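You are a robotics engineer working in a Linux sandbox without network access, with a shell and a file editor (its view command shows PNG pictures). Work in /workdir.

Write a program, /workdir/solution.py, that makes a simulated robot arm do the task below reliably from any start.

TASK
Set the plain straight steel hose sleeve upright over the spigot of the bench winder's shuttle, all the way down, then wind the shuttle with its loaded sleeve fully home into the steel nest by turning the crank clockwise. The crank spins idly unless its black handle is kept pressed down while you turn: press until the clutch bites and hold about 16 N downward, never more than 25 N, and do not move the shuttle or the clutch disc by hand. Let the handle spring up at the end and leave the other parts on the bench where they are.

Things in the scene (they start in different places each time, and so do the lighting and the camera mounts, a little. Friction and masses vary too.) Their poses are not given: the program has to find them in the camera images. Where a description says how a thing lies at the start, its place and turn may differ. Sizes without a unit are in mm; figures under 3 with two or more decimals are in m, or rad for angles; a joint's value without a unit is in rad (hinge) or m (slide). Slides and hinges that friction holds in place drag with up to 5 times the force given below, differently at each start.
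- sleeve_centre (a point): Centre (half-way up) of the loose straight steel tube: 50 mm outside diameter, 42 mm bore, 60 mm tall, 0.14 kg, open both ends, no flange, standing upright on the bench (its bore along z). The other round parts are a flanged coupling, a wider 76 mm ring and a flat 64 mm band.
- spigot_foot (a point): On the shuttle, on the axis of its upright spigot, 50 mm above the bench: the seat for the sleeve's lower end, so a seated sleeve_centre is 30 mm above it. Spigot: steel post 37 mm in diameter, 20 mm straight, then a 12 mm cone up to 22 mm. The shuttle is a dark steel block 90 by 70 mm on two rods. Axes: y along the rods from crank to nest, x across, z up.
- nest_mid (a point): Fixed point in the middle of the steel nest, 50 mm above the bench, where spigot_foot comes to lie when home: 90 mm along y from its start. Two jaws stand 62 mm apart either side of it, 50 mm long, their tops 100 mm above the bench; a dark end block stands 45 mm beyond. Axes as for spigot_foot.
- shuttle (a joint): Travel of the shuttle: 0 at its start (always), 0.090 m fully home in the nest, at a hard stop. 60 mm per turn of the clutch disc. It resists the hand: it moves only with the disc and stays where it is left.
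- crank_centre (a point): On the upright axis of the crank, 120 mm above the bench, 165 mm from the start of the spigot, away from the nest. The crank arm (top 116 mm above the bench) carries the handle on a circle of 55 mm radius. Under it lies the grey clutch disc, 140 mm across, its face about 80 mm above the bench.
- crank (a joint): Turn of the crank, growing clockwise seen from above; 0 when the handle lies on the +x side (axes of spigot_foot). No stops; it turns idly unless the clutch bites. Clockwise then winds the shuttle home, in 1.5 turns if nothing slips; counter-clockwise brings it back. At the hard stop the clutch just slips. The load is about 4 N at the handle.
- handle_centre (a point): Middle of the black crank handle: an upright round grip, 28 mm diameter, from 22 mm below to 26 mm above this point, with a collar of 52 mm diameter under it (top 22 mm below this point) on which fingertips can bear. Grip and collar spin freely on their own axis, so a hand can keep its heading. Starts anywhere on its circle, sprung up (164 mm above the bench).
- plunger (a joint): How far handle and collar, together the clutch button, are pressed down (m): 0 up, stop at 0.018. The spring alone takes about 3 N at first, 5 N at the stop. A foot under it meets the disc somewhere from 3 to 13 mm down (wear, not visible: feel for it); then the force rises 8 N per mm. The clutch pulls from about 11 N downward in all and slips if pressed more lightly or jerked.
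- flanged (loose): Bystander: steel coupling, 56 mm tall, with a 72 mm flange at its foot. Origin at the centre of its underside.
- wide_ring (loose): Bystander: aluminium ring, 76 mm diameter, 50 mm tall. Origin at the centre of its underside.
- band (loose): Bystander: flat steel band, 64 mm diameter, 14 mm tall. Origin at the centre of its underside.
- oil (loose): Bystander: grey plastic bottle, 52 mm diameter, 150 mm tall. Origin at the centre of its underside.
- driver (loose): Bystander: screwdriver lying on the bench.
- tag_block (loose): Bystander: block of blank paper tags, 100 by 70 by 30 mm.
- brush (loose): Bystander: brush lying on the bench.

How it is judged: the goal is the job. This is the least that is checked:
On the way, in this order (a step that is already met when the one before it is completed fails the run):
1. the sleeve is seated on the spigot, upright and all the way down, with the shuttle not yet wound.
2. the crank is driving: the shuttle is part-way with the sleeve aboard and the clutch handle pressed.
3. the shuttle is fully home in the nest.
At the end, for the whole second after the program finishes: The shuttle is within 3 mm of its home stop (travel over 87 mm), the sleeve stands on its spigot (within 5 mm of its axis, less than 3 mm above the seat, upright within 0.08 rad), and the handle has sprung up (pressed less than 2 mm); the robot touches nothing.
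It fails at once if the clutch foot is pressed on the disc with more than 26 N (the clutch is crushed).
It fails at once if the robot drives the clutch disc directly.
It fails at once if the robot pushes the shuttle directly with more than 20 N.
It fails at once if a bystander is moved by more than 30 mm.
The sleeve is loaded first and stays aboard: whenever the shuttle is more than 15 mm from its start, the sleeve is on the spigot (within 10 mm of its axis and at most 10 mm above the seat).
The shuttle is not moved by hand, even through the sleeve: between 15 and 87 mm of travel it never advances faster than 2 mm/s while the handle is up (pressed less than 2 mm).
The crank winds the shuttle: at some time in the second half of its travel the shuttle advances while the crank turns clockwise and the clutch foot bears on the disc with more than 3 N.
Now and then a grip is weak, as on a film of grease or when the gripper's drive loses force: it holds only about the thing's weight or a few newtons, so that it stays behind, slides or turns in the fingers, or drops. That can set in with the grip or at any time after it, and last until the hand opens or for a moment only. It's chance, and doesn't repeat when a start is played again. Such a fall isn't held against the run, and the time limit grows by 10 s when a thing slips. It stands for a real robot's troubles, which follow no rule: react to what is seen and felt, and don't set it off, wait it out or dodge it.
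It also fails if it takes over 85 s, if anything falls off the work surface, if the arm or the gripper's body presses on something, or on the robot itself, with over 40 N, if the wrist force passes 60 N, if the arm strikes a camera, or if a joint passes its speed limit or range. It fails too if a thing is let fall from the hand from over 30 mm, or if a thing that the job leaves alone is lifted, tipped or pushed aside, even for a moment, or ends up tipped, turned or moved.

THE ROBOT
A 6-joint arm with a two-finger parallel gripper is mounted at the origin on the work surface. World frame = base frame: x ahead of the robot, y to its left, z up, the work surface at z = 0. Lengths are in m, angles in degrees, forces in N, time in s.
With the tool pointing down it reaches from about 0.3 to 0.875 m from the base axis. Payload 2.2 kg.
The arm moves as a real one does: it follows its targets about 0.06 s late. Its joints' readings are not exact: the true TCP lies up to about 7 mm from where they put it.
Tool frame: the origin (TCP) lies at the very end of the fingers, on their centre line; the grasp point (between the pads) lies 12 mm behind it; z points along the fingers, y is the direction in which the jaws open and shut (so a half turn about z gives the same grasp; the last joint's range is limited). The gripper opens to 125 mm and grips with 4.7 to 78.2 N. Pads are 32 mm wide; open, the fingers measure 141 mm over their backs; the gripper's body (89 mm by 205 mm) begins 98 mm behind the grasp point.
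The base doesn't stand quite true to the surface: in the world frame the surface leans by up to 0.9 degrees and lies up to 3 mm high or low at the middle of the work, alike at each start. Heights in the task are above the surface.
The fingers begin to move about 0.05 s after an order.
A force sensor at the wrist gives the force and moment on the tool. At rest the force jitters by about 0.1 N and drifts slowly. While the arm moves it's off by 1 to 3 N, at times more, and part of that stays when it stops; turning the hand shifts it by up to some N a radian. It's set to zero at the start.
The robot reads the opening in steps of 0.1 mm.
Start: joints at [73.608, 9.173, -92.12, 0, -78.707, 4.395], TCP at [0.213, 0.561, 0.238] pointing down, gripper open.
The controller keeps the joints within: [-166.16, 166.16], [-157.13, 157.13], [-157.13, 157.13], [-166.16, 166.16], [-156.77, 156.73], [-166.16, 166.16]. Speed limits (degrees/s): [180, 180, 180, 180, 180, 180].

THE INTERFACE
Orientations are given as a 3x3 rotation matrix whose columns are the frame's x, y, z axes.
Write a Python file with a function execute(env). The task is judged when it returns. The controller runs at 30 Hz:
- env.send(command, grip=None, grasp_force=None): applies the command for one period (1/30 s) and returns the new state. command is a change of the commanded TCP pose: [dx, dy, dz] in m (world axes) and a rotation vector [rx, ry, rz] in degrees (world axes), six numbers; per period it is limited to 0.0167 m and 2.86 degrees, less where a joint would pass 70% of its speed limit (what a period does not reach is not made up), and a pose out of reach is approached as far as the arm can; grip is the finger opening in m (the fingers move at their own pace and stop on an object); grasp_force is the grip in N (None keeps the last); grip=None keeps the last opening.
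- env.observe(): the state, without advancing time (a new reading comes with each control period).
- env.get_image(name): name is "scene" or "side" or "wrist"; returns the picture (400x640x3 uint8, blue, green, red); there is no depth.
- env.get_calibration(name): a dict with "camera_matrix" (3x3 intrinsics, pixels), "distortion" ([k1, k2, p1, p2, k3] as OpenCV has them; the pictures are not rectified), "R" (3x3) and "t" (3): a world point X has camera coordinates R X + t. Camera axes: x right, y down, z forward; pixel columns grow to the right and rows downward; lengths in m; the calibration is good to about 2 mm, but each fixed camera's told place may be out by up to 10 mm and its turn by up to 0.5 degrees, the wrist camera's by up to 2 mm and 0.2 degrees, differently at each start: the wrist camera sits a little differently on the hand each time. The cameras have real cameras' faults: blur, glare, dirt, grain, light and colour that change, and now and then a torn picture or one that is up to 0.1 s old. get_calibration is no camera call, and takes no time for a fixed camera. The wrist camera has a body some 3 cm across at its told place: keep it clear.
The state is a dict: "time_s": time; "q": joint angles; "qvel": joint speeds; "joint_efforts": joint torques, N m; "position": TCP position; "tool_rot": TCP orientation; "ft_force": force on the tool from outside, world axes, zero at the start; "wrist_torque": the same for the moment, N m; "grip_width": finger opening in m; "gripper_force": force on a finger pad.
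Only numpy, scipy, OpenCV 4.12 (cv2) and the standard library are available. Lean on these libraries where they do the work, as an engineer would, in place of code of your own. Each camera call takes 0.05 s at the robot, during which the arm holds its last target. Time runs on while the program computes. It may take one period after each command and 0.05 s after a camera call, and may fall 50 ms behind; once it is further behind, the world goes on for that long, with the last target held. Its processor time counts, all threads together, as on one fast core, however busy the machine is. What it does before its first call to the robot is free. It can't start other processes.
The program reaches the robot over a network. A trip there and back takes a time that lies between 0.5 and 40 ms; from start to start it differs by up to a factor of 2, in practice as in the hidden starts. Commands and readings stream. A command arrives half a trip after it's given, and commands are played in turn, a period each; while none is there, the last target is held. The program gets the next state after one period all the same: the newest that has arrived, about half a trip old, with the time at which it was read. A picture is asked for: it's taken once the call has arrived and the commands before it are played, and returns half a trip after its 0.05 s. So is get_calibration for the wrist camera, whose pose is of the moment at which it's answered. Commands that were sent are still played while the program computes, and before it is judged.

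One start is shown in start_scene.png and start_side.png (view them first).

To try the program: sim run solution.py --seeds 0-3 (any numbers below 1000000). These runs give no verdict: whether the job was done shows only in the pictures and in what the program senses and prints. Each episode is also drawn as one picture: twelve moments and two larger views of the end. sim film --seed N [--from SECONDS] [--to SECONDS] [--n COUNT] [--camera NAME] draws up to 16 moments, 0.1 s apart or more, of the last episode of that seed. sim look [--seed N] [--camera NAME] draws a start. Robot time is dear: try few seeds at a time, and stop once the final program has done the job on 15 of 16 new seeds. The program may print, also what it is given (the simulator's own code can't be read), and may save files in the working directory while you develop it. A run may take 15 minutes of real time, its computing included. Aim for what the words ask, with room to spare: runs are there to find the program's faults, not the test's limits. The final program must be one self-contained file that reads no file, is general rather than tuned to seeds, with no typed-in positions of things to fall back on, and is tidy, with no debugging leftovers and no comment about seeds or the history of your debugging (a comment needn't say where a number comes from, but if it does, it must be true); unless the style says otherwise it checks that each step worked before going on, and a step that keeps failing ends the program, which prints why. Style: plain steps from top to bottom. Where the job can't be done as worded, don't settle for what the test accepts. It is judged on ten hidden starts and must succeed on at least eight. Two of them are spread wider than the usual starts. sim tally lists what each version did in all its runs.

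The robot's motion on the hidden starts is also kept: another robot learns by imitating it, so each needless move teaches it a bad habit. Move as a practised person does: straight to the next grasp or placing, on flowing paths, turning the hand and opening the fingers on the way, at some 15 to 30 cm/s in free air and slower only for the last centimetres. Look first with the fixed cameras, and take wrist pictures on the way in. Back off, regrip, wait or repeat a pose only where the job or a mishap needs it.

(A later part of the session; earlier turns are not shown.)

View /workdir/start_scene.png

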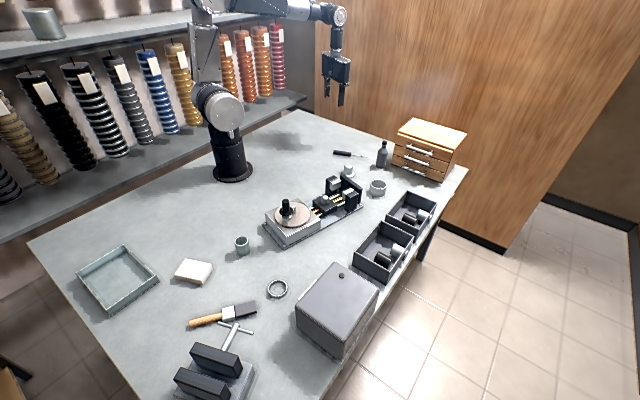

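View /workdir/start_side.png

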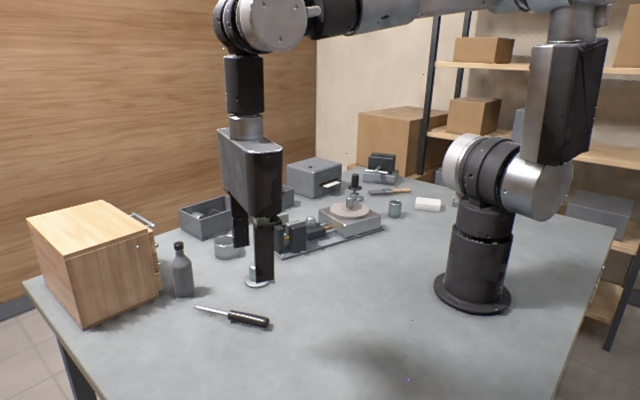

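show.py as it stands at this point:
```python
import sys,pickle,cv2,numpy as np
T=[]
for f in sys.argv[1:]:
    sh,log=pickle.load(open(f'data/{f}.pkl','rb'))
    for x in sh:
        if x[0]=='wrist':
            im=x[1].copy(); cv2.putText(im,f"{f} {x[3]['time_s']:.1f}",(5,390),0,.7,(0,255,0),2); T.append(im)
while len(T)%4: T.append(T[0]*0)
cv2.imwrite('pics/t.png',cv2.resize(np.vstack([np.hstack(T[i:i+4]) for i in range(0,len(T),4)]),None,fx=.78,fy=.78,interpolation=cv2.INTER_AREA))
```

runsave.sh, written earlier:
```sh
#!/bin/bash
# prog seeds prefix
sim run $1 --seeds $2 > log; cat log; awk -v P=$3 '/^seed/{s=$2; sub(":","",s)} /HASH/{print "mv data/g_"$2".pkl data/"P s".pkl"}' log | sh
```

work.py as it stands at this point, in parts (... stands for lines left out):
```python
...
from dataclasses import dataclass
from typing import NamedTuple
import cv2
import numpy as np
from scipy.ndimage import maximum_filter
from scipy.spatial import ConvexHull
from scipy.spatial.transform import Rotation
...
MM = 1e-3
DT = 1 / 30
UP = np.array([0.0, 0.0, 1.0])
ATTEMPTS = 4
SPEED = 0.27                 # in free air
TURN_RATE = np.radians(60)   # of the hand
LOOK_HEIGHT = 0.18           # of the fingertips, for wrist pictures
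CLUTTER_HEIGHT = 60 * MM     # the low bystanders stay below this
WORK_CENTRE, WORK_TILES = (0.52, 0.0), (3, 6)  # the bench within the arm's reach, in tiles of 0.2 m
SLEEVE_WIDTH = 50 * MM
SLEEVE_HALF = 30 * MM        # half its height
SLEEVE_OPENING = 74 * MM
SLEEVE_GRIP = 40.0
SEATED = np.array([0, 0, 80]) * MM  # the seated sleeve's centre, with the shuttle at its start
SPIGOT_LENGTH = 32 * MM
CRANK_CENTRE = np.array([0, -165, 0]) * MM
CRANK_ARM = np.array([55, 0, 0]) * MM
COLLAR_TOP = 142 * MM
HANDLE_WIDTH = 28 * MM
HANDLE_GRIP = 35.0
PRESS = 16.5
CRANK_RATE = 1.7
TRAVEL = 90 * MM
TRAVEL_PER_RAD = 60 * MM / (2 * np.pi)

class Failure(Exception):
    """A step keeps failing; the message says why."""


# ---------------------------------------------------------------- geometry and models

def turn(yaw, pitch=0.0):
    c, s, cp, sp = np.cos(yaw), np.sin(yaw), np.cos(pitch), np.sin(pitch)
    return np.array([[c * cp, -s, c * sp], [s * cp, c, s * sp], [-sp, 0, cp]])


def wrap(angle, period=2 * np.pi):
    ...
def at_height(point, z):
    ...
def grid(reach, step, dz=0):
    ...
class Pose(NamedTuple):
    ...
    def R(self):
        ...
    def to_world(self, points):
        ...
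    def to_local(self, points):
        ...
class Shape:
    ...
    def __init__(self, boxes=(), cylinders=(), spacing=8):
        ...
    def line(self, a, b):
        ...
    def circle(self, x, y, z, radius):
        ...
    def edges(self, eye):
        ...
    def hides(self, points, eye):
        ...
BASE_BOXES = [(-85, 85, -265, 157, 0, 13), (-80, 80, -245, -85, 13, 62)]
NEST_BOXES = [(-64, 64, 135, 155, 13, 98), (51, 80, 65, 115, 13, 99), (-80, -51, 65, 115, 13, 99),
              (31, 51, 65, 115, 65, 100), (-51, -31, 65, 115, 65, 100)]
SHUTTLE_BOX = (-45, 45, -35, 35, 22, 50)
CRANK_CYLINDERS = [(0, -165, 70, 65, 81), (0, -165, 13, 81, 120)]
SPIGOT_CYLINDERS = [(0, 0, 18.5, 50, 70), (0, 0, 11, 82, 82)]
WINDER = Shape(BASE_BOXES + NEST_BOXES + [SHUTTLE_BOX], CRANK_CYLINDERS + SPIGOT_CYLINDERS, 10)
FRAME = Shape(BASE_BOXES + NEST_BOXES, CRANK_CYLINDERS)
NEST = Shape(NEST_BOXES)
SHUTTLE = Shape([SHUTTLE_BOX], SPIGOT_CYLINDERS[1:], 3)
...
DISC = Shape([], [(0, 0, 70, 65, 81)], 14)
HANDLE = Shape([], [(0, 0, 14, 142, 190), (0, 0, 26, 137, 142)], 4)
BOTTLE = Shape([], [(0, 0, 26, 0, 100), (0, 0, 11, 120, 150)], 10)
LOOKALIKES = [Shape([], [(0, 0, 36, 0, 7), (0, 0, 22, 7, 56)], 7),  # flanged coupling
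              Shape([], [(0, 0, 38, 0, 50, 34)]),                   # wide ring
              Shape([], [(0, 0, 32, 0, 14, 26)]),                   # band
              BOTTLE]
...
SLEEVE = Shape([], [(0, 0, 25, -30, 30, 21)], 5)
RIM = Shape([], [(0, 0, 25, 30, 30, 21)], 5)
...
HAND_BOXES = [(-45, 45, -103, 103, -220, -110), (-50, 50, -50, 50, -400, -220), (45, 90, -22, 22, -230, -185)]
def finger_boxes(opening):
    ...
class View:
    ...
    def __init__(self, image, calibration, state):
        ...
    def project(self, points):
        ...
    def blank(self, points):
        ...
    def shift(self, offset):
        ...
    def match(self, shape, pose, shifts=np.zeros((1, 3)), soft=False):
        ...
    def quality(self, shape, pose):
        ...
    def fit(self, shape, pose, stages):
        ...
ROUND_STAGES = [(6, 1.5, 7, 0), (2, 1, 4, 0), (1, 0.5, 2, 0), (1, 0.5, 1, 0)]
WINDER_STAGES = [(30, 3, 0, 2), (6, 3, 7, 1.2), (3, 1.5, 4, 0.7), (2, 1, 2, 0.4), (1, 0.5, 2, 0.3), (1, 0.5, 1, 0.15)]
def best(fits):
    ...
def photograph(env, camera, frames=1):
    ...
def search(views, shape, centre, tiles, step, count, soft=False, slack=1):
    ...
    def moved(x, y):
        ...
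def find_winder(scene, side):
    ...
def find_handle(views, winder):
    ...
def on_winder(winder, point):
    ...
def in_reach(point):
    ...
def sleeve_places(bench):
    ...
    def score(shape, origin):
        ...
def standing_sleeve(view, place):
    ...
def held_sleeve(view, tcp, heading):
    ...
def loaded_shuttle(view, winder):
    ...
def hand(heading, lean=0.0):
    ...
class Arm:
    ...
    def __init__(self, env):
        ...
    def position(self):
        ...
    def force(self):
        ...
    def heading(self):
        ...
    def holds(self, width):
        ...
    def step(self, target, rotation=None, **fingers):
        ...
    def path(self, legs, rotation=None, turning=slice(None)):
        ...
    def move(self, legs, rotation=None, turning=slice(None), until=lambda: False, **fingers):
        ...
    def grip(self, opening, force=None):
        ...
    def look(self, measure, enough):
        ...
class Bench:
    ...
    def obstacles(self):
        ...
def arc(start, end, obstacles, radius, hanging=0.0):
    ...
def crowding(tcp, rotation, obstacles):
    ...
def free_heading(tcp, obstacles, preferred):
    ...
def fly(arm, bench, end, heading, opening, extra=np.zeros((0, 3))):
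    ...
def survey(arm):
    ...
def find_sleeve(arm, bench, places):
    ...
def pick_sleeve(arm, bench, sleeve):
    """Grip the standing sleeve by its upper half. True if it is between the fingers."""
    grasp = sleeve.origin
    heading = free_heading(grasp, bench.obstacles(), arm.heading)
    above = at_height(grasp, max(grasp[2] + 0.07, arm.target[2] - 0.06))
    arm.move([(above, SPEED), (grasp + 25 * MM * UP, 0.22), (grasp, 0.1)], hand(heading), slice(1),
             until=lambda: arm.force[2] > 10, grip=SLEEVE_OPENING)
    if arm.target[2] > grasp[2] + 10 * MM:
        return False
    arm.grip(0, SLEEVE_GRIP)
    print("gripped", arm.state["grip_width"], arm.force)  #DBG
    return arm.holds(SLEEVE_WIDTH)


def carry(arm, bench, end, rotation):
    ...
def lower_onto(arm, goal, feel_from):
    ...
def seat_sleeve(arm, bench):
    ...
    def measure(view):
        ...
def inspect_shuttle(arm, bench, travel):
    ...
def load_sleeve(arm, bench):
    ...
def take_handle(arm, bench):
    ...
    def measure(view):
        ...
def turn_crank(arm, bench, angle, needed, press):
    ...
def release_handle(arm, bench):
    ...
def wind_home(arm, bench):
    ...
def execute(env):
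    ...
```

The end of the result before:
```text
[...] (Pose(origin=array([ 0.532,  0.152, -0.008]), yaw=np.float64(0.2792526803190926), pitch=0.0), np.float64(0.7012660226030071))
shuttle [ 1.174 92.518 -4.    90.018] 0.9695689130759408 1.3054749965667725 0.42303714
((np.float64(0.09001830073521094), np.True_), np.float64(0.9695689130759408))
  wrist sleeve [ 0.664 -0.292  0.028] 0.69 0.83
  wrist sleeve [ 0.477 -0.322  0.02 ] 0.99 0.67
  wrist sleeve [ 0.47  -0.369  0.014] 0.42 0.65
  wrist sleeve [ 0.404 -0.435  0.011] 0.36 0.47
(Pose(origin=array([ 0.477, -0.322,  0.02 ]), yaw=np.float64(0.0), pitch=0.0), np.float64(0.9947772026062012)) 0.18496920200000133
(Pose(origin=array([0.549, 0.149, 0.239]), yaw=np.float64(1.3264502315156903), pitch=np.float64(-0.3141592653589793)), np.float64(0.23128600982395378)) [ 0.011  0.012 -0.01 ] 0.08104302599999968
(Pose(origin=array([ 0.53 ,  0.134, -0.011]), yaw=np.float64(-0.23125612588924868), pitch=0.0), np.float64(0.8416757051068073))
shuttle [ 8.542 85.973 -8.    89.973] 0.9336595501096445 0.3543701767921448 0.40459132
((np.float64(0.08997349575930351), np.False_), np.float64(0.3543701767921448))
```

```bash
cd /workdir; python3 - <<'E'
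s=open('work.py').read()
s=s.replace('''    above = at_height(grasp, max(grasp[2] + 0.07, arm.target[2] - 0.06))
    arm.move([(above, SPEED), (grasp + 25 * MM * UP, 0.22), (grasp, 0.1)], hand(heading), slice(1),
''','''    legs = arc(arm.target, at_height(grasp, grasp[2] + 0.1), bench.obstacles(), SLEEVE_OPENING / 2)
    arm.move(legs + [(grasp + 25 * MM * UP, 0.22), (grasp, 0.1)], hand(heading), slice(len(legs)),
''')
open('work.py','w').write(s)
E
cat > go.sh <<'E'
#!/bin/bash
cat work.py tail.py > dev.py; ./runsave.sh dev.py $1 r | awk '!/cand|wrist sleeve/ || $(NF-1)>0.75' | sed 's/np.float64//g; s/Pose(origin=array//; s/, pitch=0.0)//' | grep -v -e drawn -e HASH -e printed | sed -E 's/([0-9]\.[0-9]{4})[0-9]+/\1/g; s/peaks .*: \{/{/'
E
chmod +x go.sh; time ./go.sh 0,2,6,8
```

```text
seed 0: ran (26.56 s, 0.37 s of it while the program computed)
  {'wrist_N': 22.13, 'joint_speed': 0.22}
     0.34 winder ([0.5984, 0.146 , 0.    ]), yaw=(-0.2967) 0.5704
     0.34 bottle [0.6025 0.4975 0.    ] 0.5719
     0.50   cand [ 0.53  -0.218] 1.06 0.69
     4.18   wrist sleeve [ 0.5325 -0.2245  0.025 ] 1.12 0.68
     4.18   wrist sleeve [ 0.6832 -0.3394  0.011 ] 0.77 0.97
     4.18 look <lambda> 1.12
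     5.67 gripped 0.0489 [-0.4069  0.4244 -0.0533]
     6.17 The sleeve slipped; looking for it.
     7.40   wrist sleeve [ 0.528  -0.2233  0.024 ] 1.12 0.7
     7.40   wrist sleeve [ 0.6814 -0.3388  0.013 ] 0.81 0.92
     7.40 look <lambda> 1.12
     8.83 gripped 0.0485 [ 0.3064 -0.2269 -1.5123]
    11.37 held [-0.3341 -1.7238  0.    ] 0.0 0.7775
    11.37 winder ([ 0.6017,  0.1396, -0.005 ]), yaw=(-0.2783) 0.8582
    11.37 look measure 0.86
    13.17 seat -0.0028 [-2.4321  1.0334 11.7856]
    14.97 handle ([ 0.5985,  0.1408, -0.008 ]), yaw=(-0.2792) 0.9095 [ 0.6013 -0.0483 -0.015 ] 0.8712 0.0571
    14.97 look measure 0.87
    16.22 touch 0.0053 [0.0729 0.4895 2.4044]
    23.45 turned 561.5730 True
    25.25 shuttle [ 2.0907 92.0519 -1.     89.8019] 0.9878 1.2802 0.5425
    25.25 look <lambda> 0.99
    25.25 Done: the sleeve is on the spigot and the shuttle is home.
seed 2: ran (24.33 s, 0.33 s of it while the program computed)
  {'wrist_N': 20.17, 'joint_speed': 0.25}
     0.37 winder ([0.5363, 0.1364, 0.    ]), yaw=(-0.2443) 0.6686
     0.37 bottle [0.5675 0.4925 0.    ] 0.6419
     0.53   cand [ 0.482 -0.322] 1.02 0.75
     4.47   wrist sleeve [ 0.4768 -0.3229  0.02  ] 1.01 0.65
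     4.47 look <lambda> 1.01
     5.99 gripped 0.0500 [-0.4535  0.3023  0.2301]
     8.88 held [-0.3784 -0.7959  0.    ] 0.0 0.8967
     8.88 winder ([ 0.53  ,  0.1334, -0.011 ]), yaw=(-0.2338) 0.8246
     8.88 look measure 0.82
    10.54 seat 0.0012 [-2.1619  0.2539  8.2143]
    12.24 handle ([ 0.5284,  0.1335, -0.014 ]), yaw=(-0.2260) 0.8871 [ 0.5121  0.023  -0.019 ] 0.9603 0.0544
    12.24 look measure 0.89
    13.24 touch 0.0098 [-1.5701  0.4263  2.2011]
    20.88 turned 563.6834 True
    23.02 shuttle [ 1.0932 91.6613 -5.     89.6613] 0.8848 1.1683 0.3496
    23.02 look <lambda> 0.88
    23.02 Done: the sleeve is on the spigot and the shuttle is home.
seed 6: ran (22.07 s, 0.28 s of it while the program computed)
  {'wrist_N': 23.95, 'joint_speed': 0.26}
     0.38 winder ([0.5125, 0.1316, 0.    ]), yaw=(-0.0872) 0.6130
     0.38 bottle [0.5425 0.5225 0.    ] 0.6791
     2.42   wrist sleeve [0.3837 0.4184 0.015 ] 0.98 0.61
     2.42 look <lambda> 0.98
     4.25 gripped 0.0488 [ 0.324   0.0976 -0.0444]
     6.38 held [  0.7854 -10.9576   2.2354] 16.5 0.3112
     6.38 winder ([ 0.5069,  0.1371, -0.006 ]), yaw=(-0.0610) 0.7820
     6.38 look measure 0.78
     8.44 seat -0.0072 [-3.2034  0.2321 13.1066]
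    10.39 handle ([ 0.5039,  0.1401, -0.006 ]), yaw=(-0.0558) 0.5850 [ 0.5164 -0.078  -0.005 ] 0.7273 0.0576
    10.39 look measure 0.59
    11.72 touch 0.0003 [0.8107 0.7179 3.183 ]
    18.99 turned 563.6834 True
    20.75 shuttle [ 1.1684 89.3459 -6.     90.3459] 0.8343 1.2515 0.3563
    20.75 look <lambda> 0.83
    20.75 Done: the sleeve is on the spigot and the shuttle is home.
seed 8: ran (21.85 s, 0.38 s of it while the program computed)
  {'wrist_N': 20.26, 'joint_speed': 0.27}
     0.38 winder ([0.5517, 0.1354, 0.    ]), yaw=(0.1570) 0.6982
     0.38 bottle [0.5925 0.4525 0.    ] 0.5743
     2.48   wrist sleeve [0.447  0.3855 0.017 ] 1.08 0.76
     2.48 look <lambda> 1.08
     4.13 gripped 0.0500 [0.248  0.2007 1.597 ]
     6.12 held [-0.4439 -2.1416  3.    ] 0.0 0.7250
     6.17 winder ([ 0.525 ,  0.1553, -0.008 ]), yaw=(0.1867) 0.9509
     6.17 look measure 0.95
     7.97 seat -0.0006 [-3.1888 -0.1153 12.3999]
     9.81 handle ([ 0.5242,  0.1552, -0.011 ]), yaw=(0.1867) 1.0284 [ 0.5062  0.0186 -0.016 ] 1.0171 0.0548
     9.81 look measure 1.02
    11.01 touch 0.0074 [-1.0835  0.2825  2.7341]
    18.38 turned 561.5730 True
    20.53 shuttle [ 1.0622 91.2473 -3.     89.9973] 0.9438 1.2505 0.4935
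    20.53 look <lambda> 0.94
    20.53 Done: the sleeve is on the spigot and the shuttle is home.
4 run

real	3m3.807s
user	0m0.149s
sys	0m0.120s
```

```bash
cd /workdir; python3 show.py r0 r6 r8; python3 plot.py r0 r6; python3 -c "
import pickle,numpy as np
np.set_printoptions(precision=3,suppress=True,linewidth=150)
sh,log=pickle.load(open('data/r0.pkl','rb'))
for c,k,s in log:
    if 5.3<s['time_s']<6.5: print(round(s['time_s'],2),s['position'],s['ft_force'],round(s['grip_width'],4),round(s['gripper_force'],1))
"
```

View /workdir/pics/t.png

View /workdir/pics/p.png

```text
5.33 [ 0.534 -0.224  0.027] [ 0.094  0.077 -0.745] 0.074 0.0
5.37 [ 0.534 -0.224  0.026] [-0.025  0.129 -0.529] 0.074 0.0
5.4 [ 0.534 -0.224  0.025] [-0.2    0.303 -0.67 ] 0.074 0.0
5.43 [ 0.534 -0.224  0.025] [-0.066  0.177 -0.281] 0.074 0.0
5.47 [ 0.534 -0.225  0.026] [-0.154  0.106  0.155] 0.074 0.0
5.5 [ 0.534 -0.225  0.026] [ 0.125 -0.079  0.348] 0.072 0.0
5.53 [ 0.534 -0.225  0.026] [ 0.46  -0.069  0.278] 0.0664 0.0
5.57 [ 0.534 -0.225  0.026] [-0.089 -0.045  0.124] 0.059 0.0
5.6 [ 0.534 -0.225  0.025] [ 0.791 -0.056 -0.278] 0.0506 1.1
5.63 [ 0.534 -0.225  0.025] [-0.098  0.185 -0.448] 0.049 40.0
5.67 [ 0.534 -0.225  0.025] [-0.011  0.2    0.151] 0.049 40.0
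5.7 [ 0.534 -0.225  0.025] [-0.058  0.313  0.229] 0.049 40.0
5.73 [ 0.534 -0.225  0.025] [0.121 0.277 0.443] 0.049 40.0
5.77 [ 0.534 -0.225  0.025] [0.113 0.284 0.281] 0.049 40.0
5.8 [ 0.534 -0.225  0.025] [ 0.13   0.285 -0.033] 0.049 40.0
5.83 [ 0.534 -0.225  0.026] [ 0.483 -0.637 -1.871] 0.0487 16.9
5.87 [ 0.533 -0.224  0.026] [ 1.341 -0.359 -2.106] 0.0488 5.8
5.9 [ 0.532 -0.224  0.028] [ 1.07  -0.889 -2.02 ] 0.0488 4.0
5.93 [ 0.531 -0.224  0.031] [ 0.926  0.087 -2.199] 0.0488 3.7
5.97 [ 0.53  -0.223  0.035] [ 0.521  0.189 -2.297] 0.0488 3.6
6.0 [ 0.529 -0.223  0.042] [ 0.285  0.716 -2.418] 0.0488 3.6
6.03 [ 0.53  -0.223  0.05 ] [-0.839  0.336 -1.633] 0.0487 3.6
6.07 [ 0.53  -0.223  0.059] [-0.538  0.795 -0.736] 0.0413 0.0
6.1 [ 0.531 -0.224  0.068] [ 0.512  0.486 -0.002] 0.0231 0.0
6.13 [ 0.532 -0.224  0.078] [-1.147  0.166  0.928] 0.0114 0.0
6.17 [ 0.534 -0.225  0.087] [-1.742 -0.053  4.016] 0.0057 0.0
6.2 [ 0.537 -0.226  0.093] [ 0.659 -0.265  5.501] 0.0028 0.0
6.23 [ 0.538 -0.226  0.096] [ 1.917 -0.692  4.829] 0.0014 0.0
6.27 [ 0.538 -0.226  0.096] [ 1.024 -0.727  2.856] 0.0031 0.0
6.3 [ 0.535 -0.225  0.094] [-0.434 -0.678  0.035] 0.0087 0.0
6.33 [ 0.533 -0.224  0.092] [-1.691  0.198 -1.048] 0.0162 0.0
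6.37 [ 0.532 -0.224  0.091] [-0.929  0.278 -1.129] 0.0245 0.0
6.4 [ 0.533 -0.224  0.091] [ 0.041  0.095 -0.515] 0.0333 0.0
6.43 [ 0.533 -0.224  0.091] [ 0.311 -0.04   0.229] 0.0423 0.0
6.47 [ 0.533 -0.224  0.091] [ 0.267 -0.22   0.416] 0.0514 0.0
```

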